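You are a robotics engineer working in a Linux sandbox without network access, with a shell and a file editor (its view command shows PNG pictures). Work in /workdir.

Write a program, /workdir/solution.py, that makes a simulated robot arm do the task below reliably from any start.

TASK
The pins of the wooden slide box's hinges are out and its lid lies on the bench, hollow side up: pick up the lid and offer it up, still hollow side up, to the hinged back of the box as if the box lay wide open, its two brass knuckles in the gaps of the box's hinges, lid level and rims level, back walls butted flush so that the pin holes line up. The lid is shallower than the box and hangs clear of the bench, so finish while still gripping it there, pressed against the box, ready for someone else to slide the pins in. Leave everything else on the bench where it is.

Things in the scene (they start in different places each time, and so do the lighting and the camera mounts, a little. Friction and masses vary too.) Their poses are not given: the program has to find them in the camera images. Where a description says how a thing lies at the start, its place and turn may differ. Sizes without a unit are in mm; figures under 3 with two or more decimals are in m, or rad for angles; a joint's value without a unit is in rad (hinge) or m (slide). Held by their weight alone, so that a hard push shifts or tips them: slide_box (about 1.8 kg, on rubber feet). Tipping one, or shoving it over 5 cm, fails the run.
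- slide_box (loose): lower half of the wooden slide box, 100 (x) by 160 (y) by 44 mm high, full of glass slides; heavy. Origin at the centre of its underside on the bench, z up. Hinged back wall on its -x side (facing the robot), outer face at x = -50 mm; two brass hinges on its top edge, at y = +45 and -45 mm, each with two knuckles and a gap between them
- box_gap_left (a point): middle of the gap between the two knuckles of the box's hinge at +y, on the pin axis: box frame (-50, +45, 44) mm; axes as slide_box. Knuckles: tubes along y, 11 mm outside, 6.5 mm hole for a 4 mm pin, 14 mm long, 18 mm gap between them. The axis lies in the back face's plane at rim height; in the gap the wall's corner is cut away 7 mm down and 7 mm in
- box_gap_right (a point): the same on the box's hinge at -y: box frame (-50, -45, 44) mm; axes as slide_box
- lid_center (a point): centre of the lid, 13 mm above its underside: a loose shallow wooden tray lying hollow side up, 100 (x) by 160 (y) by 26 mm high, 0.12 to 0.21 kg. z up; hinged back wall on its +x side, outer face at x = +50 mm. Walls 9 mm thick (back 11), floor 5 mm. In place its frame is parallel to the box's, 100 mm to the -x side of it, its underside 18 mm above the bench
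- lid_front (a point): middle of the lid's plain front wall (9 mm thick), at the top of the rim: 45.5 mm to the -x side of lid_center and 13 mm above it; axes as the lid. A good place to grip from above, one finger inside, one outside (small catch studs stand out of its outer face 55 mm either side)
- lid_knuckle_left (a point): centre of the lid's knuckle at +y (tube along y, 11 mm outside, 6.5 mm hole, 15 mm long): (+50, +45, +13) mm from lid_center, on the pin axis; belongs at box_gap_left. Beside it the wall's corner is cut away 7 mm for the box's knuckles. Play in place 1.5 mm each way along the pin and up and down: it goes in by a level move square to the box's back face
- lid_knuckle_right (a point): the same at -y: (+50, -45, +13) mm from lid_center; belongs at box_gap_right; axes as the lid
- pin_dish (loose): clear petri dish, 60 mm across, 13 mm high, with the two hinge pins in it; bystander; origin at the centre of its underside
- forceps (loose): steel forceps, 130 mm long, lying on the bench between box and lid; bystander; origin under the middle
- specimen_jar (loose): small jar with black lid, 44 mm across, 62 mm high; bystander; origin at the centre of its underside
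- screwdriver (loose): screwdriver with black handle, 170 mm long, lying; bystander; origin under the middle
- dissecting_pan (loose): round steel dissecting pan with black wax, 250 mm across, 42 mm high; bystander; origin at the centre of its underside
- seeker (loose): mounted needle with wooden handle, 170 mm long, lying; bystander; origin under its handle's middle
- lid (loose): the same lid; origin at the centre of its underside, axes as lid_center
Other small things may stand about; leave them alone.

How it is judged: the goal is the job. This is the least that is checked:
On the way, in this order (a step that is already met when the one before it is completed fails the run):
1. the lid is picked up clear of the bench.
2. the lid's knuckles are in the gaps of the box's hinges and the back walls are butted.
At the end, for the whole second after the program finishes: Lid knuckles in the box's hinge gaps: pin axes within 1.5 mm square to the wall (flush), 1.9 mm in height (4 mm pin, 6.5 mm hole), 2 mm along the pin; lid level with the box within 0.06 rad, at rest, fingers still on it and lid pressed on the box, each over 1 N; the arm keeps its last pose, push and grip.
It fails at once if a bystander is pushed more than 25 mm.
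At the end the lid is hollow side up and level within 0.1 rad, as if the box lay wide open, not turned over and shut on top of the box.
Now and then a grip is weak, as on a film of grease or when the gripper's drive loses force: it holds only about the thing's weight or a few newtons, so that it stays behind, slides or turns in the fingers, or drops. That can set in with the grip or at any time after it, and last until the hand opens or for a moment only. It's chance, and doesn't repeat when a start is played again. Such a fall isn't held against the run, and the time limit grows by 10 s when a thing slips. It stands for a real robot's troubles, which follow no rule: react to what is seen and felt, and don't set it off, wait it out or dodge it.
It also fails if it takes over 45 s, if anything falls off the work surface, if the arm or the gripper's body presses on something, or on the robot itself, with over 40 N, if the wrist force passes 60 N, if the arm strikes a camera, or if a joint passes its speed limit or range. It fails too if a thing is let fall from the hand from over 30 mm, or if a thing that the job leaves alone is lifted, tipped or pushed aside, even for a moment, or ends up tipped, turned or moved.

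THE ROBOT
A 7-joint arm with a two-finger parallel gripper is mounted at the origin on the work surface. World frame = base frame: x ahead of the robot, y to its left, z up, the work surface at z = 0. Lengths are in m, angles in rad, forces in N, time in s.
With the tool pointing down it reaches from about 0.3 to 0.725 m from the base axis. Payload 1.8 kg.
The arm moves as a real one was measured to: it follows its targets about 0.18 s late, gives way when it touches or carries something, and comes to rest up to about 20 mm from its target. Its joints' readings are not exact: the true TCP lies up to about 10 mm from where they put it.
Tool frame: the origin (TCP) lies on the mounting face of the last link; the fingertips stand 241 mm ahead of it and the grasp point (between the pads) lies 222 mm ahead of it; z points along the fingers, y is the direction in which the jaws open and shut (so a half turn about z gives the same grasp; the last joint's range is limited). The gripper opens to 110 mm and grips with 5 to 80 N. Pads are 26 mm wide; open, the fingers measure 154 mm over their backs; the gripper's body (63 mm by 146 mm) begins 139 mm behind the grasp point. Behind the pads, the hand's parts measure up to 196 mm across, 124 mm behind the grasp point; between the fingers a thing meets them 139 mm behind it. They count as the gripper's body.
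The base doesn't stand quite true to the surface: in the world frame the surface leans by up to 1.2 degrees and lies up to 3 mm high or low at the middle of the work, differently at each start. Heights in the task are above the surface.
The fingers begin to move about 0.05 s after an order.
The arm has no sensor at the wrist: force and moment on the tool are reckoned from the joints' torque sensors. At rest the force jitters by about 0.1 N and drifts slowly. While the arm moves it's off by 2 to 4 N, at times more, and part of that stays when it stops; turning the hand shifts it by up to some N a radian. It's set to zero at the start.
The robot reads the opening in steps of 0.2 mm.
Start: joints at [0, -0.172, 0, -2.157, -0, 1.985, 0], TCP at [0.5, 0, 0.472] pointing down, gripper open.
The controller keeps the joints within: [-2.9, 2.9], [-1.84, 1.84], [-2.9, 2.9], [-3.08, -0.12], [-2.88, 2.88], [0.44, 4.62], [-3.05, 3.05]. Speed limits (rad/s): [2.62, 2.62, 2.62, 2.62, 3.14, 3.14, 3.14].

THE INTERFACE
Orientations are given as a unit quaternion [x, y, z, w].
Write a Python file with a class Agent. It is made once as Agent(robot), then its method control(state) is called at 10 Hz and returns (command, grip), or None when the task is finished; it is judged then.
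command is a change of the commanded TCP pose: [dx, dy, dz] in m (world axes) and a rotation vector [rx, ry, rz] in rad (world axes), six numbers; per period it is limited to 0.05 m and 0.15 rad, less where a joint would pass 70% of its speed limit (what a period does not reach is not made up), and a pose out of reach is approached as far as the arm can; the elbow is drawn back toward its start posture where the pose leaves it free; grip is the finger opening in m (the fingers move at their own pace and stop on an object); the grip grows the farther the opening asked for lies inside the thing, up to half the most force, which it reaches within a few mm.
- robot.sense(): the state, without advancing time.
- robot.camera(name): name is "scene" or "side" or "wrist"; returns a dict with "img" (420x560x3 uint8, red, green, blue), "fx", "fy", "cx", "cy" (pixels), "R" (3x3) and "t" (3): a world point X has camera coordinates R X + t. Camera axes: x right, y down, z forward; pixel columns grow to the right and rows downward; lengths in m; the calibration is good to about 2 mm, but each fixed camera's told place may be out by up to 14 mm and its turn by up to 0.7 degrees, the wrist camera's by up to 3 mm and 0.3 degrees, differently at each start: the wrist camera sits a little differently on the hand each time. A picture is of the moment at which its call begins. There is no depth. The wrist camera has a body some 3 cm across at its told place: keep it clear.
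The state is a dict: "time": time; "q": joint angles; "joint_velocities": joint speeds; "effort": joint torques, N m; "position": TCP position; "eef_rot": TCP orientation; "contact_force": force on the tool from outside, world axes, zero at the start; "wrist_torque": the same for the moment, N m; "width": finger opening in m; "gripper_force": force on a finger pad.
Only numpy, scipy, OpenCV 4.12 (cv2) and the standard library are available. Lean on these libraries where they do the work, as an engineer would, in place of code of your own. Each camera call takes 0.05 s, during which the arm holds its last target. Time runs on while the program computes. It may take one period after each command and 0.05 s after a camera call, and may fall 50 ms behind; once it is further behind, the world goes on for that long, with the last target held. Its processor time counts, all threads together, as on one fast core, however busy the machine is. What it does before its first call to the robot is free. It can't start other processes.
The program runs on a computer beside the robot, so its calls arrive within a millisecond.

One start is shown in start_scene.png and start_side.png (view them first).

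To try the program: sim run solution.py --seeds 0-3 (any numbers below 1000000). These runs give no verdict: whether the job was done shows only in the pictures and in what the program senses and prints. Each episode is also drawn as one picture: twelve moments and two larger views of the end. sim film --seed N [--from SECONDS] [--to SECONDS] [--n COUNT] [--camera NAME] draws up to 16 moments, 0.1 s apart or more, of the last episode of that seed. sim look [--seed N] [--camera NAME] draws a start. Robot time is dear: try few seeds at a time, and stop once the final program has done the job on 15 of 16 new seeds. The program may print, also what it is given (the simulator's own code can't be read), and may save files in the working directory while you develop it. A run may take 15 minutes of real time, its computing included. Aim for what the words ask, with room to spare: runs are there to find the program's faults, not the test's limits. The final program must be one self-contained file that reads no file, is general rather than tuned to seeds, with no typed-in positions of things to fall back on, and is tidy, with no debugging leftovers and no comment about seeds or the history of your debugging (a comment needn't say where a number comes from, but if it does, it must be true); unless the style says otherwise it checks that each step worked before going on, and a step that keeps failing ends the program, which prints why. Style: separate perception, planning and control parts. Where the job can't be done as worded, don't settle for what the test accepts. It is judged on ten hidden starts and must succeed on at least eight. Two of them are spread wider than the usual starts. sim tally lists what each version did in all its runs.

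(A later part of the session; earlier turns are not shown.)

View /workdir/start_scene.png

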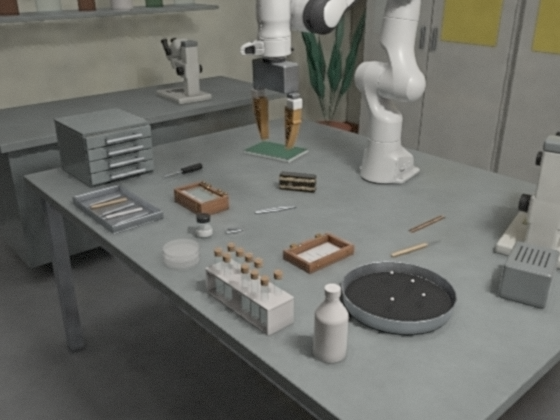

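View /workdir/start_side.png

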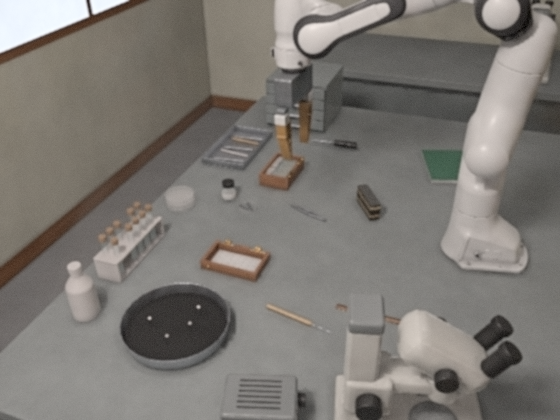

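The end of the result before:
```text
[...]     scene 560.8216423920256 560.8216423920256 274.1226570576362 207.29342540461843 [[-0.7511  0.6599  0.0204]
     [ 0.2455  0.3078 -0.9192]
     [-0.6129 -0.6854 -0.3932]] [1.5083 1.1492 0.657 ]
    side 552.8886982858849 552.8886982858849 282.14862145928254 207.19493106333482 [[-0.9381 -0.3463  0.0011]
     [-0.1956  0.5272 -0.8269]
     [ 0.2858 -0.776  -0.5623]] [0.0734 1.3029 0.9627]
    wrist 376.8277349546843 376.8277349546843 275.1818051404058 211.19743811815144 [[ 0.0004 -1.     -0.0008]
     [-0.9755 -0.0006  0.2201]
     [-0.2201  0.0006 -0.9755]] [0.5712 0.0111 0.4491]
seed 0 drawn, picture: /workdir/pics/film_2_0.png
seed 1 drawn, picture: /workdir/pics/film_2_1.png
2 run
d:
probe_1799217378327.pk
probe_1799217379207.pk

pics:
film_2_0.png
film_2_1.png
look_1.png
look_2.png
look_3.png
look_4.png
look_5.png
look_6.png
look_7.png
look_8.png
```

```bash
cd /workdir; cat > a1.py <<'E'
import pickle,glob,cv2,numpy as np
from scipy.spatial.transform import Rotation as Ro
np.set_printoptions(precision=4,suppress=True,linewidth=170)
for k,f in enumerate(sorted(glob.glob('d/probe*'))):
    log,tr=pickle.load(open(f,'rb'))
    I=[c['img'][...,::-1] for n,s,c in log]
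    cv2.imwrite(f'm{k}.png',np.vstack([np.hstack(I[i:i+3]) for i in (0,3,6,9)]))
    for n,s,c in log:
        if n=='wrist':
            R=Ro.from_quat(s['eef_rot']).as_matrix(); C=-c['R'].T@c['t']
            print(R.T@(C-s['position']),Ro.from_matrix(R.T@c['R'].T).as_rotvec())
    if k==0:
        p=tr[0][0]['position'].copy(); R=Ro.from_quat(tr[0][0]['eef_rot'])
        for s,c in tr:
            print(round(s['time'],2),p,(s['position']-p)*1000,(Ro.from_quat(s['eef_rot'])*R.inv()).as_rotvec(),s['contact_force'].round(1),s['wrist_torque'].round(2))
            if c: p=p+c[0][:3]; R=Ro.from_rotvec(c[0][3:])*R
E
python3 a1.py
```

View /workdir/m0.png

View /workdir/m1.png

```text
[ 0.071  -0.0111  0.0211] [-0.1707 -0.1718  1.5635]
[ 0.071  -0.0111  0.0211] [-0.1707 -0.1718  1.5635]
[ 0.071  -0.0111  0.0211] [-0.1707 -0.1718  1.5635]
[ 0.071  -0.0111  0.0211] [-0.1707 -0.1718  1.5635]
[ 0.071  -0.0111  0.0211] [-0.1707 -0.1718  1.5635]
[ 0.071  -0.0111  0.0211] [-0.1707 -0.1718  1.5635]
0.0 [0.5002 0.     0.4704] [0. 0. 0.] [0. 0. 0.] [0. 0. 0.] [-0. -0. -0.]
0.25 [0.5002 0.     0.4854] [  0.001   -0.0033 -15.0019] [-0. -0.  0.] [-0.1 -0.2  0. ] [-0.03  0.01  0.01]
0.35 [0.5002 0.     0.5004] [  0.4528  -0.0007 -28.8027] [ 0.     -0.0023  0.    ] [-1.5 -0.9 -1.1] [-0.16  0.24  0.05]
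0.45 [0.5002 0.     0.5154] [  1.7417  -0.0007 -37.1396] [-0.     -0.0043  0.    ] [-1.7 -0.6 -3.2] [-0.21  0.33  0.08]
0.55 [0.5002 0.     0.5304] [  2.7574  -0.0022 -39.3546] [ 0.    -0.005  0.   ] [-0.9  0.6 -2. ] [0.04 0.18 0.06]
0.65 [0.5002 0.     0.5454] [  2.9486  -0.0008 -37.938 ] [ 0.     -0.0072  0.    ] [-0.2  1.1  0.1] [0.2  0.06 0.04]
0.75 [0.5002 0.     0.5604] [  2.3803  -0.001  -35.68  ] [ 0.   -0.01  0.  ] [-0.5  1.2 -1.5] [0.12 0.14 0.04]
0.85 [0.5002 0.     0.5754] [  1.5596  -0.003  -34.1002] [-0.    -0.012  0.   ] [ 1.  -0.1 -0.6] [-0.04 -0.13 -0.06]
0.95 [0.5002 0.     0.5904] [  0.9295  -0.0002 -33.5166] [-0.     -0.0129  0.    ] [-0.9 -0.1 -0.8] [-0.05  0.2   0.05]
1.05 [0.5002 0.     0.5904] [  0.4783  -0.0007 -18.6454] [ 0.     -0.0133  0.    ] [-0.6  0.5 -1.9] [-0.03  0.18  0.02]
1.15 [0.5002 0.     0.5904] [ 0.1897 -0.004  -7.0929] [ 0.     -0.0172 -0.    ] [-0.3 -0.1 -0.5] [-0.12  0.12  0.01]
1.25 [0.5002 0.     0.5904] [ 0.1043 -0.0024 -2.4229] [-0.     -0.0199  0.    ] [ 0.1 -0.7  0.1] [-0.16  0.03 -0.01]
1.35 [0.5002 0.     0.5904] [ 0.0384 -0.0022 -2.2307] [ 0.    -0.019  0.   ] [-0.4 -0.9  0.2] [-0.13  0.12  0.01]
1.45 [0.5002 0.     0.5904] [-0.0098  0.0008 -2.4232] [ 0.     -0.0179  0.    ] [ 0.   0.7 -0.7] [0.07 0.05 0.01]
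1.55 [0.5002 0.     0.5904] [-0.0322 -0.0001 -2.4524] [-0.     -0.0176  0.    ] [ 0.   0.6 -0.6] [0.07 0.05 0.01]
1.65 [0.5002 0.     0.5904] [-0.0374  0.0011 -2.4599] [ 0.     -0.0175  0.    ] [ 0.3  0.8 -0.7] [ 0.1   0.01 -0.  ]
1.75 [0.5002 0.     0.5904] [-0.0367 -0.0031 -2.4606] [ 0.     -0.0175  0.    ] [ 0.3  0.9 -0.8] [0.11 0.02 0.  ]
1.85 [0.5002 0.     0.5904] [-0.0384  0.0006 -2.4601] [ 0.     -0.0175  0.    ] [ 0.3  0.9 -0.7] [0.1 0.  0. ]
1.95 [0.5002 0.     0.5904] [-0.04    0.0008 -2.4594] [ 0.     -0.0175  0.    ] [ 0.4  0.9 -0.8] [ 0.11 -0.01 -0.  ]
2.1 [0.5002 0.0167 0.5804] [ -0.0257 -16.6535   7.5149] [-0.     -0.0175  0.    ] [ 0.2  0.8 -0.9] [0.09 0.01 0.  ]
2.2 [0.5002 0.0333 0.5704] [  0.1725 -30.9126  16.1063] [-0.0004 -0.0146  0.0018] [-1.1  0.4  0.1] [0.11 0.21 0.09]
2.3 [0.5002 0.05   0.5604] [  0.0627 -37.4808  20.52  ] [-0.0025 -0.0038  0.003 ] [-1.8  0.4 -0.3] [0.07 0.33 0.1 ]
2.4 [0.5002 0.0667 0.5504] [  0.3562 -37.211   21.4884] [-0.0061  0.0035  0.0054] [-1.   0.4 -1.4] [0.   0.21 0.07]
2.5 [0.5002 0.0833 0.5404] [  0.814  -34.3047  20.6496] [-0.01    0.0061  0.0083] [-0.3  0.1 -2.3] [-0.08  0.06  0.01]
2.6 [0.5002 0.1    0.5304] [  0.9811 -32.0166  19.452 ] [-0.0134  0.0072  0.0105] [-0.9  0.  -2.4] [-0.08  0.15  0.04]
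2.7 [0.5002 0.1167 0.5204] [  0.8829 -31.3274  18.7274] [-0.016   0.0073  0.0115] [-1.5 -0.2 -2.6] [-0.14  0.26  0.06]
2.8 [0.5002 0.1333 0.5104] [  0.6467 -31.7252  18.5978] [-0.0174  0.0066  0.0117] [-0.8 -1.3 -1.3] [-0.24  0.14  0.02]
2.9 [0.5002 0.15   0.5004] [  0.3444 -32.4161  18.8144] [-0.0179  0.0056  0.0115] [-0.   0.1 -0.9] [0.03 0.   0.01]
3.0 [0.5002 0.1667 0.4904] [  0.0143 -32.9294  19.1022] [-0.0182  0.0044  0.0114] [-0.2 -0.3 -2. ] [-0.06  0.04  0.01]
3.1 [0.5002 0.1833 0.4804] [ -0.328  -33.149   19.3001] [-0.0178  0.0034  0.0112] [-0.7 -0.2 -0.7] [-0.02  0.13  0.04]
3.2 [0.5002 0.2    0.4704] [ -0.6606 -33.2237  19.3867] [-0.0167  0.003   0.011 ] [-1.9  0.2 -1.3] [0.03 0.32 0.08]
3.3 [0.5002 0.2    0.4704] [ -0.9598 -16.7186   9.4765] [-0.0147  0.003   0.0106] [-2.1  1.1 -3.4] [0.08 0.35 0.1 ]
3.4 [0.5002 0.2    0.4704] [-1.2921 -4.0749  1.1534] [-0.0135  0.0064  0.012 ] [-3.   2.6 -1.2] [0.41 0.48 0.13]
3.5 [0.5002 0.2    0.4704] [-1.2308  0.6522 -3.1178] [-0.0134  0.0099  0.0124] [-2.7  3.1 -0.6] [0.54 0.44 0.13]
3.6 [0.5002 0.2    0.4704] [-0.9314  0.5431 -3.725 ] [-0.0134  0.0106  0.0114] [-2.4  1.4 -1.1] [0.23 0.38 0.11]
3.7 [0.5002 0.2    0.4704] [-0.5063 -0.3646 -3.6677] [-0.0131  0.0101  0.0095] [-1.7  1.3 -2. ] [0.18 0.28 0.09]
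3.8 [0.5002 0.2    0.4704] [-0.1161 -1.3233 -3.6501] [-0.0129  0.0101  0.0076] [-1.7  0.2 -1.7] [0.02 0.27 0.08]
3.9 [0.5002 0.2    0.4704] [ 0.1001 -1.8733 -3.6295] [-0.0127  0.0101  0.0066] [-1.5 -0.  -1.3] [-0.    0.23  0.07]
4.0 [0.5002 0.2    0.4704] [ 0.1242 -1.9482 -3.6078] [-0.0125  0.0101  0.0065] [-2.1  0.8 -1. ] [0.14 0.33 0.1 ]
4.1 [0.5002 0.2    0.4704] [ 0.0541 -1.7839 -3.5892] [-0.0122  0.0102  0.0069] [-1.9  1.2 -1.2] [0.2  0.31 0.1 ]
4.2 [0.5002 0.2    0.4704] [-0.0163 -1.6223 -3.5699] [-0.012   0.0102  0.0073] [-1.6  1.6 -1.1] [0.27 0.24 0.09]
4.35 [0.5002 0.18   0.4704] [-0.0099 18.3451 -3.5458] [-0.0117  0.0103  0.0073] [-1.4  1.4 -2.2] [0.17 0.22 0.06]
4.45 [0.5002 0.16   0.4704] [ 1.4167 34.5016 -3.5054] [-0.0112  0.0104  0.0004] [-0.6  1.6 -1.7] [0.17 0.08 0.  ]
4.55 [0.5002 0.14   0.4704] [ 4.3831 42.3188 -3.6888] [-0.0107  0.0118 -0.0067] [-1.1  2.6 -1.7] [0.35 0.17 0.06]
4.65 [0.5002 0.12   0.4704] [ 7.0151 43.4106 -3.9865] [-0.01    0.0143 -0.0107] [-0.8  1.  -1.9] [0.08 0.14 0.05]
4.75 [0.5002 0.1    0.4704] [ 8.5609 41.3115 -3.9448] [-0.0088  0.0166 -0.0138] [-0.2 -0.1 -2.5] [-0.09  0.02  0.02]
4.85 [0.5002 0.08   0.4704] [ 8.9296 38.9789 -3.5098] [-0.0067  0.0182 -0.0162] [-0.7 -0.3 -1.8] [-0.09  0.1   0.04]
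4.95 [0.5002 0.06   0.4704] [ 8.4702 37.754  -2.9476] [-0.0039  0.0192 -0.0176] [-0.5  0.2 -2.3] [-0.06  0.07  0.03]
5.05 [0.5002 0.04   0.4704] [ 7.7199 37.5784 -2.489 ] [-0.0005  0.0196 -0.0184] [-0.2  0.9 -1.3] [ 0.09 -0.    0.02]
5.15 [0.5002 0.02   0.4704] [ 7.0453 37.8422 -2.2593] [ 0.003   0.0195 -0.0188] [-3.   0.7  0.5] [0.14 0.45 0.15]
5.25 [0.5002 0.     0.4704] [ 6.5599 37.9999 -2.2152] [ 0.0048  0.019  -0.0189] [-1.9 -1.1 -1.6] [-0.25  0.28  0.08]
5.35 [ 0.5002 -0.02    0.4704] [ 6.2093 37.9428 -2.2856] [ 0.0057  0.0185 -0.0189] [-1.   0.9  0.7] [0.17 0.13 0.06]
5.45 [ 0.5002 -0.04    0.4704] [ 5.9156 37.7499 -2.3656] [ 0.0065  0.0179 -0.019 ] [-1.2  1.9 -0.3] [0.29 0.16 0.08]
5.55 [ 0.5002 -0.06    0.4704] [ 5.5    37.5574 -2.4316] [ 0.0072  0.017  -0.0191] [-0.6  3.5  0.1] [0.57 0.07 0.07]
5.65 [ 0.5002 -0.08    0.4704] [ 4.4176 37.4662 -2.4818] [ 0.0082  0.0156 -0.019 ] [-1.2  0.2 -0.5] [-0.02  0.18  0.07]
5.75 [ 0.5002 -0.1     0.4704] [ 2.61   37.5617 -2.5068] [ 0.0094  0.0136 -0.0189] [-0.3  2.3 -0.5] [0.35 0.05 0.05]
5.85 [ 0.5002 -0.12    0.4704] [ 0.1106 37.9027 -2.4935] [ 0.0108  0.0109 -0.0187] [-0.1  2.1 -1.5] [0.26 0.03 0.04]
5.95 [ 0.5002 -0.14    0.4704] [-2.9143 38.5444 -2.335 ] [ 0.0124  0.0078 -0.0184] [-0.1  1.2 -1.5] [0.1  0.04 0.02]
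6.05 [ 0.5002 -0.16    0.4704] [-5.4226 39.2719 -1.7569] [ 0.0137  0.0051 -0.0181] [-1.7  1.5 -1.1] [0.17 0.29 0.1 ]
6.15 [ 0.5002 -0.18    0.4704] [-6.8351 39.9097 -1.102 ] [ 0.0134  0.0025 -0.0176] [0.4 2.8 0.2] [ 0.45 -0.05  0.02]
6.25 [ 0.5002 -0.2     0.4704] [-7.4047 40.4086 -0.764 ] [ 0.0115  0.0005 -0.017 ] [-1.1  2.5 -0.9] [0.34 0.2  0.09]
6.35 [ 0.5002 -0.2     0.4704] [-7.502  20.9283 -0.7942] [ 0.0082 -0.0007 -0.0162] [-0.2  0.2 -0.1] [0.01 0.04 0.02]
6.45 [ 0.5002 -0.2     0.4704] [-7.3038  5.7446 -1.3871] [ 0.0046 -0.0003 -0.0177] [-1.1 -0.  -0.5] [0.02 0.2  0.08]
6.55 [ 0.5002 -0.2     0.4704] [-6.4316 -0.3649 -2.3374] [ 0.0026  0.0013 -0.0183] [-1.6 -0.2 -1. ] [-0.05  0.3   0.09]
6.65 [ 0.5002 -0.2     0.4704] [-5.2202 -0.4859 -2.97  ] [ 0.0019  0.0025 -0.0169] [-1.   1.1 -0.8] [0.16 0.19 0.07]
6.75 [ 0.5002 -0.2     0.4704] [-4.2605  1.3645 -3.0379] [ 0.0015  0.0027 -0.0132] [-1.7  1.9 -1.1] [0.25 0.32 0.11]
6.85 [ 0.5002 -0.2     0.4704] [-3.6437  2.8238 -2.8568] [ 0.0009  0.0025 -0.0103] [-2.   1.6 -2.5] [0.13 0.41 0.13]
6.95 [ 0.5002 -0.2     0.4704] [-3.4564  3.2526 -2.7202] [ 0.0004  0.0024 -0.0095] [-2.3  1.9 -0.8] [0.25 0.42 0.15]
7.05 [ 0.5002 -0.2     0.4704] [-3.5565  3.0279 -2.6553] [-0.0001  0.0025 -0.0101] [-2.4  1.1 -1.5] [0.1  0.46 0.14]
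7.15 [ 0.5002 -0.2     0.4704] [-3.711   2.6769 -2.6047] [-0.0005  0.0025 -0.0109] [-2.5  1.7 -0.5] [0.26 0.45 0.15]
7.25 [ 0.5002 -0.2     0.4704] [-3.8015  2.483  -2.5581] [-0.001   0.0026 -0.0115] [-1.1  2.1 -1.8] [0.26 0.23 0.09]
7.4 [ 0.5002 -0.2     0.4651] [-3.8096  2.4996  2.8394] [-0.0017  0.0026 -0.115 ] [-1.   1.  -1.4] [0.1  0.19 0.05]
7.5 [ 0.5002 -0.2     0.4598] [-3.6039  2.6897  7.6911] [-0.0018  0.0036 -0.1767] [0.2 2.3 0.7] [ 0.39 -0.03  0.  ]
7.6 [ 0.5002 -0.2     0.4544] [-2.9425  2.507  10.9904] [-0.0018  0.0064 -0.2018] [-0.   1.  -0.9] [0.1  0.03 0.  ]
7.7 [ 0.5002 -0.2     0.4491] [-1.7835  1.8618 12.475 ] [-0.0025  0.0078 -0.2119] [-2.   1.4 -1.3] [0.15 0.36 0.11]
7.8 [ 0.5002 -0.2     0.4438] [-0.8669  1.2603 12.2974] [-0.0033  0.0092 -0.2159] [-3.9 -0.1 -0.1] [-0.04  0.68  0.21]
7.9 [ 0.5002 -0.2     0.4384] [-0.3402  0.8902 11.4816] [-0.0038  0.011  -0.2175] [-3.5  1.3 -0.3] [0.19 0.6  0.18]
8.0 [ 0.5002 -0.2     0.4331] [-0.0926  0.7556 10.8321] [-0.0042  0.0124 -0.2179] [-5.8  1.   0.6] [0.19 1.01 0.29]
8.1 [ 0.5002 -0.2     0.4278] [-0.0316  0.749  10.6209] [-0.0046  0.0133 -0.2179] [-5.2  0.7 -0.7] [0.05 0.9  0.26]
8.2 [ 0.5002 -0.2     0.4224] [-0.081   0.7913 10.7272] [-0.0049  0.0138 -0.2178] [-7.3 -0.7  1.2] [-0.08  1.27  0.37]
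8.3 [ 0.5002 -0.2     0.4171] [-0.1818  0.8346 10.9416] [-0.0054  0.0142 -0.2176] [-7.9 -0.7  0.1] [-0.14  1.38  0.39]
8.4 [ 0.5002 -0.2     0.4118] [-0.2905  0.8609 11.118 ] [-0.0058  0.0147 -0.2174] [-9.6 -0.  -0.2] [-0.03  1.64  0.42]
8.5 [ 0.5002 -0.2     0.4064] [-0.3803  0.877  11.1904] [-0.0063  0.0153 -0.2171] [-8.  -0.4 -0.5] [-0.12  1.36  0.34]
8.6 [ 0.5002 -0.2     0.4011] [-0.4408  0.8947 11.2026] [-0.0068  0.016  -0.2168] [-8.3 -5.  -1.4] [-0.94  1.38  0.51]
8.7 [ 0.5002 -0.2     0.3958] [-0.4872  0.9028 11.1822] [-0.0073  0.0168 -0.2166] [-10.5  -2.9   1. ] [-0.5   1.84  0.47]
8.8 [ 0.5002 -0.2     0.3904] [-0.5187  0.925  11.1563] [-0.0078  0.0176 -0.2163] [-9.7 -3.7 -0.9] [-0.7   1.62  0.45]
8.9 [ 0.5002 -0.2     0.3904] [-0.5608  0.9231  5.8377] [-0.0073  0.0187 -0.113 ] [-10.7  -6.6  -1.2] [-1.22  1.77  0.6 ]
9.0 [ 0.5002 -0.2     0.3904] [-0.651   0.7943  1.5763] [-0.0062  0.0209 -0.0526] [-11.8  -6.5   0.2] [-1.15  2.03  0.58]
9.1 [ 0.5002 -0.2     0.3904] [-0.5568  0.7558 -0.2424] [-0.0057  0.0224 -0.0281] [-11.7  -6.7  -1.6] [-1.22  1.92  0.58]
9.2 [ 0.5002 -0.2     0.3904] [-0.4177  0.9079 -0.3623] [-0.0056  0.0222 -0.0181] [-10.8  -6.7   0.7] [-1.19  1.87  0.55]
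9.3 [ 0.5002 -0.2     0.3904] [-0.3018  1.0967 -0.3356] [-0.0056  0.0219 -0.014 ] [-10.9  -6.4   1.2] [-1.12  1.92  0.54]
9.4 [ 0.5002 -0.2     0.3904] [-0.243   1.2165 -0.3336] [-0.0056  0.0218 -0.0123] [-10.5  -6.    0.4] [-1.07  1.81  0.51]
9.5 [ 0.5002 -0.2     0.3904] [-0.2274  1.2391 -0.3328] [-0.0055  0.0218 -0.0116] [-10.5  -6.3  -0.1] [-1.13  1.78  0.53]
9.6 [ 0.5002 -0.2     0.3904] [-0.2338  1.2168 -0.3344] [-0.0055  0.0217 -0.0114] [-10.7  -6.5   0.1] [-1.16  1.83  0.54]
9.7 [ 0.5002 -0.2     0.3904] [-0.2448  1.189  -0.3414] [-0.0054  0.0217 -0.0113] [-10.8  -6.9   0.2] [-1.23  1.83  0.56]
9.8 [ 0.5002 -0.2     0.3904] [-0.2524  1.1699 -0.3394] [-0.0054  0.0217 -0.0113] [-10.7  -7.    0.2] [-1.24  1.82  0.57]
10.05 [ 0.5002 -0.1867  0.3904] [ -0.2432 -12.144   -0.3477] [-0.0041  0.0219  0.0934] [-11.   -7.2   0.7] [-1.27  1.91  0.57]
10.15 [ 0.5002 -0.1733  0.3904] [  0.4045 -23.3819  -0.6473] [-0.0014  0.0217  0.1654] [-9.5 -6.9  1.2] [-1.17  1.64  0.5 ]
10.25 [ 0.5002 -0.16    0.3904] [  2.3889 -29.1878  -2.0036] [-0.      0.0231  0.1945] [-10.5  -6.8  -0.6] [-1.21  1.74  0.55]
10.35 [ 0.5002 -0.1467  0.3904] [  4.6107 -30.4774  -3.7144] [0.001  0.0245 0.2068] [-11.2  -6.5  -0.4] [-1.14  1.89  0.61]
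10.45 [ 0.5002 -0.1333  0.3904] [  6.1758 -29.5198  -4.7413] [0.0014 0.0252 0.2126] [-9.9 -2.4 -1.3] [-0.48  1.62  0.43]
10.55 [ 0.5002 -0.12    0.3904] [  6.9162 -28.1251  -4.86  ] [0.0011 0.025  0.2155] [-9.8 -2.7  0.3] [-0.48  1.68  0.47]
10.65 [ 0.5002 -0.1067  0.3904] [  6.9934 -27.2525  -4.4119] [0.0001 0.0242 0.2169] [-8.6 -2.9 -0.3] [-0.54  1.45  0.45]
10.75 [ 0.5002 -0.0933  0.3904] [  6.7173 -27.0071  -3.84  ] [-0.0013  0.0233  0.2176] [-9.5 -2.8 -1. ] [-0.54  1.56  0.49]
10.85 [ 0.5002 -0.08    0.3904] [  6.3716 -27.0855  -3.4303] [-0.0028  0.0224  0.2178] [-8.1 -0.4 -0.5] [-0.11  1.34  0.36]
10.95 [ 0.5002 -0.0667  0.3904] [  6.1141 -27.1682  -3.2394] [-0.0038  0.0216  0.2178] [-5.  -1.1 -1.5] [-0.26  0.81  0.26]
11.05 [ 0.5002 -0.0533  0.3904] [  5.9638 -27.1424  -3.2085] [-0.0047  0.021   0.2179] [-5.8 -0.8 -0.9] [-0.19  0.97  0.3 ]
11.15 [ 0.5002 -0.04    0.3904] [  5.8837 -27.0183  -3.2327] [-0.0055  0.0205  0.218 ] [-5.4 -0.5 -2.4] [-0.2   0.87  0.27]
11.25 [ 0.5002 -0.0267  0.3904] [  5.8206 -26.8649  -3.2539] [-0.0064  0.02    0.218 ] [-5.5  0.2 -0.3] [0.03 0.92 0.27]
11.35 [ 0.5002 -0.0133  0.3904] [  5.7477 -26.7262  -3.2403] [-0.0073  0.0195  0.2181] [-4.9  2.  -0.9] [0.31 0.81 0.22]
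11.45 [0.5002 0.     0.3904] [  5.6536 -26.616   -3.2005] [-0.0082  0.0191  0.2182] [-2.1 -0.3 -1.3] [-0.09  0.32  0.1 ]
11.55 [0.5002 0.0133 0.3904] [  5.5428 -26.5222  -3.1552] [-0.0092  0.0188  0.2182] [-2.6  0.7 -2.4] [0.02 0.44 0.12]
11.65 [0.5002 0.0267 0.3904] [  5.4217 -26.4415  -3.1131] [-0.0102  0.0185  0.2183] [ 0.1 -0.7 -0.8] [-0.14 -0.05 -0.02]
11.75 [0.5002 0.04   0.3904] [  5.2446 -26.3685  -3.1135] [-0.0112  0.0181  0.2183] [-0.9 -0.3 -1.4] [-0.06  0.14  0.03]
11.85 [0.5002 0.0533 0.3904] [  4.7564 -26.3217  -3.1606] [-0.0123  0.0177  0.2183] [ 1.  -1.  -1.9] [-0.19 -0.19 -0.06]
11.95 [0.5002 0.0667 0.3904] [  3.9369 -26.3181  -3.1916] [-0.0136  0.0172  0.2183] [ 3.3 -1.2 -1.5] [-0.22 -0.58 -0.15]
12.05 [0.5002 0.08   0.3904] [  2.7907 -26.3854  -3.2064] [-0.0151  0.0164  0.2182] [ 1.9 -1.1 -1.7] [-0.2  -0.35 -0.11]
12.15 [0.5002 0.0933 0.3904] [  1.3248 -26.5472  -3.2079] [-0.0166  0.0155  0.2181] [ 5.2 -2.  -1.9] [-0.36 -0.9  -0.23]
12.25 [0.5002 0.1067 0.3904] [ -0.4499 -26.8261  -3.1876] [-0.0181  0.0143  0.2179] [ 2.  -0.6 -1.3] [-0.1  -0.36 -0.08]
12.35 [0.5002 0.12   0.3904] [ -2.4433 -27.2293  -2.9363] [-0.0194  0.013   0.2176] [ 3.2 -2.5 -0.2] [-0.37 -0.62 -0.17]
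12.45 [0.5002 0.1333 0.3904] [ -4.3082 -27.6837  -2.0292] [-0.0204  0.0108  0.2171] [ 4.1 -4.  -1.6] [-0.66 -0.72 -0.24]
12.55 [0.5002 0.1467 0.3904] [ -5.597  -28.0501  -0.964 ] [-0.0206  0.0079  0.2166] [ 5.6 -4.1 -0.2] [-0.65 -1.04 -0.25]
12.65 [0.5002 0.16   0.3904] [ -6.2615 -28.322   -0.3312] [-0.0196  0.0057  0.2159] [ 6.7 -5.2 -1.4] [-0.86 -1.16 -0.28]
12.75 [0.5002 0.1733 0.3904] [ -6.4966 -28.5449  -0.2345] [-0.0177  0.0046  0.2151] [ 5.1 -5.1  0.4] [-0.83 -0.98 -0.24]
12.85 [0.5002 0.1867 0.3904] [ -6.498  -28.7411  -0.4658] [-0.0151  0.004   0.2142] [ 5.3 -7.  -0.2] [-1.16 -0.99 -0.3 ]
12.95 [0.5002 0.2    0.3904] [ -6.4066 -28.907   -0.7809] [-0.0118  0.0036  0.2132] [ 6.8 -9.7 -1.1] [-1.63 -1.22 -0.38]
13.05 [0.5002 0.2    0.3904] [ -6.3056 -15.7539  -1.0452] [-0.0083  0.0026  0.1091] [ 7.2 -8.  -0.7] [-1.38 -1.29 -0.3 ]
13.15 [0.5002 0.2    0.3904] [-6.3106 -5.2589 -1.456 ] [-0.0052  0.0026  0.0496] [ 7.1 -7.4 -2.1] [-1.29 -1.22 -0.29]
13.25 [0.5002 0.2    0.3904] [-6.1043 -0.6542 -2.0262] [-0.0037  0.0034  0.0257] [ 4.3 -9.9 -3.1] [-1.69 -0.71 -0.39]
13.35 [0.5002 0.2    0.3904] [-5.5266 -0.4185 -2.3994] [-0.0033  0.004   0.0154] [  3.7 -10.4  -0.8] [-1.8  -0.69 -0.39]
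13.45 [0.5002 0.2    0.3904] [-4.8032 -1.9794 -2.46  ] [-0.0033  0.0041  0.0103] [ 2.9 -8.1 -1. ] [-1.39 -0.56 -0.29]
13.55 [0.5002 0.2    0.3904] [-4.2322 -3.3168 -2.407 ] [-0.0033  0.004   0.0076] [ 4.4 -7.8 -1.4] [-1.33 -0.78 -0.25]
13.65 [0.5002 0.2    0.3904] [-4.0253 -3.7705 -2.3728] [-0.0033  0.0039  0.0066] [  5.1 -10.2  -1.7] [-1.74 -0.89 -0.34]
13.75 [0.5002 0.2    0.3904] [-4.0781 -3.6041 -2.3594] [-0.0033  0.0038  0.0067] [ 6.2 -9.9 -1.8] [-1.68 -1.09 -0.32]
13.85 [0.5002 0.2    0.3904] [-4.207  -3.2843 -2.3689] [-0.0034  0.0038  0.0069] [ 5.6 -9.4 -1. ] [-1.62 -1.03 -0.31]
13.95 [0.5002 0.2    0.3904] [-4.293  -3.0654 -2.3758] [-0.0035  0.0038  0.007 ] [ 4.5 -8.9 -0.9] [-1.52 -0.84 -0.3 ]
14.2 [0.5012 0.2    0.3904] [-5.3023 -3.0327 -2.3782] [-0.0035  0.0038  0.007 ] [ 4.6 -8.7 -0.9] [-1.48 -0.84 -0.29]
14.3 [0.5012 0.2    0.3904] [-5.1584 -3.1326 -2.266 ] [-0.0034  0.0036  0.0068] [ 4.3 -8.8 -0.9] [-1.52 -0.78 -0.3 ]
14.4 [0.5012 0.2    0.3904] [-4.8472 -3.2662 -2.0973] [-0.0032  0.0031  0.0063] [ 5.1 -9.8 -0.7] [-1.69 -0.93 -0.33]
14.5 [0.5012 0.2    0.3904] [-4.6269 -3.3236 -2.0348] [-0.0031  0.003   0.0061] [ 5.1 -9.7 -0.7] [-1.68 -0.93 -0.33]
14.6 [0.5012 0.2    0.3904] [-4.543  -3.3067 -2.0625] [-0.0031  0.003   0.0061] [  4.9 -10.2  -1.1] [-1.76 -0.89 -0.35]
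14.7 [0.5012 0.2    0.3904] [-4.5389 -3.2454 -2.1093] [-0.0032  0.003   0.0062] [ 5.  -9.9 -1.5] [-1.69 -0.88 -0.34]
14.8 [0.5022 0.2    0.3904] [-5.5469 -3.211  -2.1396] [-0.0032  0.0031  0.0062] [  5.  -10.   -1.5] [-1.69 -0.9  -0.33]
14.9 [0.5022 0.2    0.3904] [-5.3654 -3.1919 -2.0903] [-0.0031  0.0029  0.0061] [  5.4 -10.2  -1.4] [-1.74 -0.97 -0.34]
15.0 [0.5022 0.2    0.3904] [-4.9763 -3.2076 -2.0381] [-0.0029  0.0027  0.0058] [ 4.9 -9.5 -1.8] [-1.62 -0.87 -0.33]
15.1 [0.5022 0.2    0.3904] [-4.6825 -3.2294 -2.0686] [-0.0028  0.0026  0.0056] [ 4.7 -9.8 -0.9] [-1.69 -0.86 -0.33]
15.2 [0.5022 0.2    0.3904] [-4.5458 -3.2264 -2.1416] [-0.0028  0.0027  0.0055] [  4.3 -10.3  -0.5] [-1.77 -0.82 -0.36]
15.3 [0.5022 0.2    0.3904] [-4.5119 -3.1969 -2.1941] [-0.0029  0.0028  0.0056] [  4.6 -10.5  -0.6] [-1.81 -0.84 -0.37]
15.4 [0.5032 0.2    0.3904] [-5.5146 -3.1701 -2.2021] [-0.0029  0.0028  0.0056] [  4.3 -10.5  -0.9] [-1.8  -0.8  -0.37]
15.5 [0.5032 0.2    0.3904] [-5.3404 -3.1501 -2.1405] [-0.0028  0.0026  0.0055] [  3.8 -10.6  -0.8] [-1.81 -0.71 -0.38]
15.6 [0.5032 0.2    0.3904] [-4.9598 -3.1602 -2.0668] [-0.0027  0.0023  0.0052] [  5.  -11.1  -1.3] [-1.88 -0.9  -0.38]
15.7 [0.5032 0.2    0.3904] [-4.6688 -3.1808 -2.1003] [-0.0026  0.0023  0.005 ] [ 6.6 -9.8 -1.2] [-1.67 -1.17 -0.3 ]
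15.8 [0.5032 0.2    0.3904] [-4.5378 -3.1742 -2.1703] [-0.0026  0.0023  0.0049] [ 6.5 -9.6 -1.9] [-1.63 -1.13 -0.3 ]
15.9 [0.5032 0.2    0.3904] [-4.5045 -3.149  -2.2235] [-0.0027  0.0024  0.0049] [ 6.  -9.4 -1.6] [-1.6  -1.06 -0.3 ]
16.0 [0.5042 0.2    0.3904] [-5.5098 -3.1164 -2.2354] [-0.0027  0.0024  0.005 ] [ 6.  -9.1 -1.6] [-1.56 -1.05 -0.29]
16.1 [0.5042 0.2    0.3904] [-5.3312 -3.1048 -2.1659] [-0.0026  0.0022  0.0049] [ 5.9 -8.8 -1.7] [-1.5  -1.02 -0.28]
16.2 [0.5042 0.2    0.3904] [-4.9484 -3.1143 -2.1035] [-0.0025  0.0019  0.0046] [ 5.9 -9.4 -1.6] [-1.6  -1.04 -0.3 ]
16.3 [0.5042 0.2    0.3904] [-4.6616 -3.1323 -2.1368] [-0.0024  0.0019  0.0044] [ 5.3 -9.2 -1. ] [-1.58 -0.95 -0.3 ]
16.4 [0.5042 0.2    0.3904] [-4.5276 -3.1245 -2.2055] [-0.0024  0.0019  0.0043] [ 4.4 -9.3 -0.8] [-1.6  -0.82 -0.32]
16.5 [0.5042 0.2    0.3904] [-4.4942 -3.1026 -2.2582] [-0.0025  0.002   0.0043] [ 5.2 -9.  -1.1] [-1.55 -0.93 -0.3 ]
16.6 [0.5042 0.201  0.3904] [-4.503  -4.0641 -2.2687] [-0.0026  0.002   0.0044] [ 5.2 -9.  -1. ] [-1.53 -0.94 -0.29]
16.7 [0.5042 0.201  0.3904] [-4.5191 -3.8407 -2.2304] [-0.0025  0.0019  0.0048] [ 4.4 -8.7 -1.3] [-1.48 -0.8  -0.29]
16.8 [0.5042 0.201  0.3904] [-4.5489 -3.3983 -2.1947] [-0.0025  0.0017  0.0056] [ 5.2 -9.  -2.7] [-1.52 -0.87 -0.3 ]
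16.9 [0.5042 0.201  0.3904] [-4.5636 -3.1076 -2.1972] [-0.0025  0.0017  0.0061] [ 6.2 -9.6 -1.6] [-1.65 -1.08 -0.31]
17.0 [0.5042 0.201  0.3904] [-4.5462 -3.0379 -2.2188] [-0.0025  0.0017  0.0062] [  6.  -10.2  -1.9] [-1.73 -1.04 -0.33]
17.1 [0.5042 0.201  0.3904] [-4.5149 -3.0821 -2.2399] [-0.0026  0.0017  0.0061] [ 6.1 -9.8 -1.5] [-1.67 -1.07 -0.31]
17.2 [0.5042 0.202  0.3904] [-4.4908 -4.1343 -2.2478] [-0.0026  0.0017  0.006 ] [ 5.9 -9.8 -1.6] [-1.66 -1.02 -0.32]
17.3 [0.5042 0.202  0.3904] [-4.4802 -3.9576 -2.2274] [-0.0026  0.0016  0.0063] [ 6.1 -9.9 -1.9] [-1.68 -1.07 -0.31]
17.4 [0.5042 0.202  0.3904] [-4.4937 -3.5268 -2.2021] [-0.0026  0.0015  0.0069] [  5.9 -11.1  -2. ] [-1.9  -1.03 -0.37]
17.5 [0.5042 0.202  0.3904] [-4.5147 -3.2036 -2.2187] [-0.0026  0.0015  0.0073] [  5.2 -12.7  -2.5] [-2.17 -0.89 -0.45]
17.6 [0.5042 0.202  0.3904] [-4.5051 -3.1048 -2.2456] [-0.0026  0.0015  0.0075] [  4.9 -12.5  -3.4] [-2.11 -0.78 -0.45]
17.7 [0.5042 0.202  0.3904] [-4.4727 -3.1455 -2.2583] [-0.0026  0.0015  0.0074] [  4.6 -12.2  -3.4] [-2.06 -0.74 -0.43]
17.8 [0.5042 0.203  0.3904] [-4.4472 -4.205  -2.2652] [-0.0027  0.0015  0.0072] [  4.3 -11.6  -3.1] [-1.97 -0.7  -0.42]
17.9 [0.5042 0.203  0.3904] [-4.4387 -4.0256 -2.2441] [-0.0027  0.0014  0.0073] [  4.9 -11.3  -3.7] [-1.89 -0.77 -0.4 ]
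18.0 [0.5042 0.203  0.3904] [-4.4635 -3.5689 -2.2172] [-0.0026  0.0013  0.0074] [  5.5 -11.1  -1.5] [-1.91 -0.97 -0.38]
18.1 [0.5042 0.203  0.3904] [-4.4929 -3.2175 -2.2314] [-0.0026  0.0013  0.0076] [  6.3 -10.7  -1. ] [-1.84 -1.13 -0.36]
18.2 [0.5042 0.203  0.3904] [-4.4907 -3.1039 -2.2607] [-0.0027  0.0013  0.0076] [  6.4 -10.6  -1.7] [-1.8  -1.12 -0.35]
18.3 [0.5042 0.203  0.3904] [-4.4595 -3.1432 -2.2791] [-0.0027  0.0013  0.0075] [  6.9 -10.9  -1.6] [-1.85 -1.19 -0.35]
18.4 [0.5042 0.204  0.3904] [-4.4259 -4.2159 -2.2792] [-0.0027  0.0013  0.0074] [  6.6 -11.4  -1.7] [-1.95 -1.15 -0.37]
18.5 [0.5042 0.204  0.3904] [-4.4155 -4.0438 -2.2553] [-0.0027  0.0012  0.0074] [  6.6 -11.3  -0.9] [-1.94 -1.19 -0.37]
18.6 [0.5042 0.204  0.3904] [-4.4456 -3.5772 -2.2283] [-0.0027  0.0011  0.0075] [  6.8 -11.2  -1. ] [-1.92 -1.22 -0.36]
18.7 [0.5042 0.204  0.3904] [-4.476  -3.228  -2.2438] [-0.0027  0.0011  0.0076] [  6.  -10.4  -1.6] [-1.77 -1.03 -0.34]
18.8 [0.5042 0.204  0.3904] [-4.4731 -3.1099 -2.2735] [-0.0027  0.0011  0.0077] [  5.6 -10.1  -1.9] [-1.72 -0.96 -0.34]
18.9 [0.5042 0.204  0.3904] [-4.4414 -3.1511 -2.2887] [-0.0027  0.0011  0.0076] [  6.3 -10.6  -1.9] [-1.81 -1.09 -0.35]
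19.0 [0.5042 0.204  0.3914] [-4.4072 -3.2267 -3.2896] [-0.0027  0.0011  0.0074] [  6.2 -11.   -2. ] [-1.87 -1.08 -0.36]
19.1 [0.5042 0.204  0.3914] [-4.3078 -3.2345 -3.1298] [-0.0026  0.0007  0.0074] [  6.7 -10.5  -1.6] [-1.79 -1.18 -0.34]
19.2 [0.5042 0.204  0.3914] [-4.1421 -3.1672 -2.8249] [-0.0024  0.0001  0.0073] [ 5.9 -9.2 -1.9] [-1.56 -1.01 -0.3 ]
19.3 [0.5042 0.204  0.3914] [-4.0471 -3.1176 -2.6372] [-0.0023 -0.0003  0.0074] [ 5.9 -9.1 -2.2] [-1.54 -1.01 -0.29]
19.4 [0.5042 0.204  0.3914] [-4.0234 -3.0989 -2.5904] [-0.0022 -0.0004  0.0074] [ 5.4 -9.6 -2.6] [-1.61 -0.92 -0.31]
19.5 [0.5042 0.204  0.3914] [-4.0258 -3.089  -2.5887] [-0.0023 -0.0004  0.0074] [ 5.6 -9.4 -2.5] [-1.59 -0.94 -0.31]
19.6 [0.5042 0.204  0.3924] [-4.0258 -3.0898 -3.5894] [-0.0023 -0.0004  0.0074] [ 5.8 -9.2 -2.5] [-1.56 -0.98 -0.3 ]
19.7 [0.5042 0.204  0.3924] [-3.9593 -3.0599 -3.4593] [-0.0022 -0.0007  0.0074] [ 5.5 -9.6 -1.7] [-1.64 -0.96 -0.32]
19.8 [0.5042 0.204  0.3924] [-3.8126 -2.9987 -3.1852] [-0.002  -0.0013  0.0074] [ 5.8 -9.3 -1.5] [-1.61 -1.01 -0.31]
19.9 [0.5042 0.204  0.3924] [-3.7178 -2.9577 -3.004 ] [-0.0019 -0.0016  0.0074] [ 5.6 -9.3 -1.6] [-1.59 -0.98 -0.31]
20.0 [0.5042 0.204  0.3924] [-3.6926 -2.9496 -2.9566] [-0.0018 -0.0017  0.0074] [ 5.5 -9.3 -1.3] [-1.58 -0.96 -0.31]
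20.1 [0.5042 0.204  0.3924] [-3.6903 -2.9492 -2.9553] [-0.0019 -0.0018  0.0074] [ 5.5 -9.1 -1.3] [-1.57 -0.98 -0.3 ]
20.2 [0.5042 0.204  0.3934] [-3.6893 -2.9489 -3.9562] [-0.0019 -0.0018  0.0074] [ 5.6 -9.1 -1.4] [-1.56 -0.97 -0.3 ]
20.3 [0.5042 0.204  0.3934] [-3.6227 -2.9158 -3.8264] [-0.0018 -0.002   0.0074] [ 5.5 -9.3 -1.3] [-1.58 -0.96 -0.31]
20.4 [0.5042 0.204  0.3934] [-3.4759 -2.8523 -3.5416] [-0.0016 -0.0026  0.0074] [  5.8 -10.5  -1. ] [-1.78 -1.04 -0.36]
20.5 [0.5042 0.204  0.3934] [-3.3815 -2.8137 -3.3692] [-0.0014 -0.003   0.0074] [  7.1 -10.4  -1.9] [-1.76 -1.2  -0.34]
20.6 [0.5042 0.204  0.3934] [-3.3556 -2.8025 -3.3184] [-0.0014 -0.0031  0.0074] [  7.3 -10.3  -1.8] [-1.75 -1.24 -0.33]
20.7 [0.5042 0.204  0.3934] [-3.3536 -2.8033 -3.3146] [-0.0014 -0.0031  0.0074] [  7.3 -10.2  -1.9] [-1.74 -1.25 -0.33]
20.8 [0.5042 0.204  0.3944] [-3.3536 -2.8005 -4.3138] [-0.0014 -0.0031  0.0074] [  7.2 -10.2  -1.9] [-1.74 -1.23 -0.32]
20.9 [0.5042 0.204  0.3944] [-3.2877 -2.7686 -4.1835] [-0.0013 -0.0034  0.0074] [  6.5 -10.2  -2.4] [-1.74 -1.09 -0.34]
21.0 [0.5042 0.204  0.3944] [-3.1403 -2.7035 -3.9039] [-0.0011 -0.004   0.0074] [ 6.4 -9.6 -1.7] [-1.64 -1.1  -0.31]
21.1 [0.5042 0.204  0.3944] [-3.0455 -2.6642 -3.7224] [-0.001  -0.0043  0.0074] [ 6.2 -9.8 -1.7] [-1.67 -1.07 -0.33]
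21.2 [0.5042 0.204  0.3944] [-3.0194 -2.6516 -3.6704] [-0.0009 -0.0045  0.0074] [ 6.  -9.7 -1.4] [-1.66 -1.04 -0.33]
[ 0.071  -0.0111  0.0211] [-0.1707 -0.1718  1.5635]
[ 0.071  -0.0111  0.0211] [-0.1707 -0.1718  1.5635]
[ 0.071  -0.0111  0.0211] [-0.1707 -0.1718  1.5635]
[ 0.071  -0.0111  0.0211] [-0.1707 -0.1718  1.5635]
[ 0.071  -0.0111  0.0211] [-0.1707 -0.1718  1.5635]
[ 0.071  -0.0111  0.0211] [-0.1707 -0.1718  1.5635]
```

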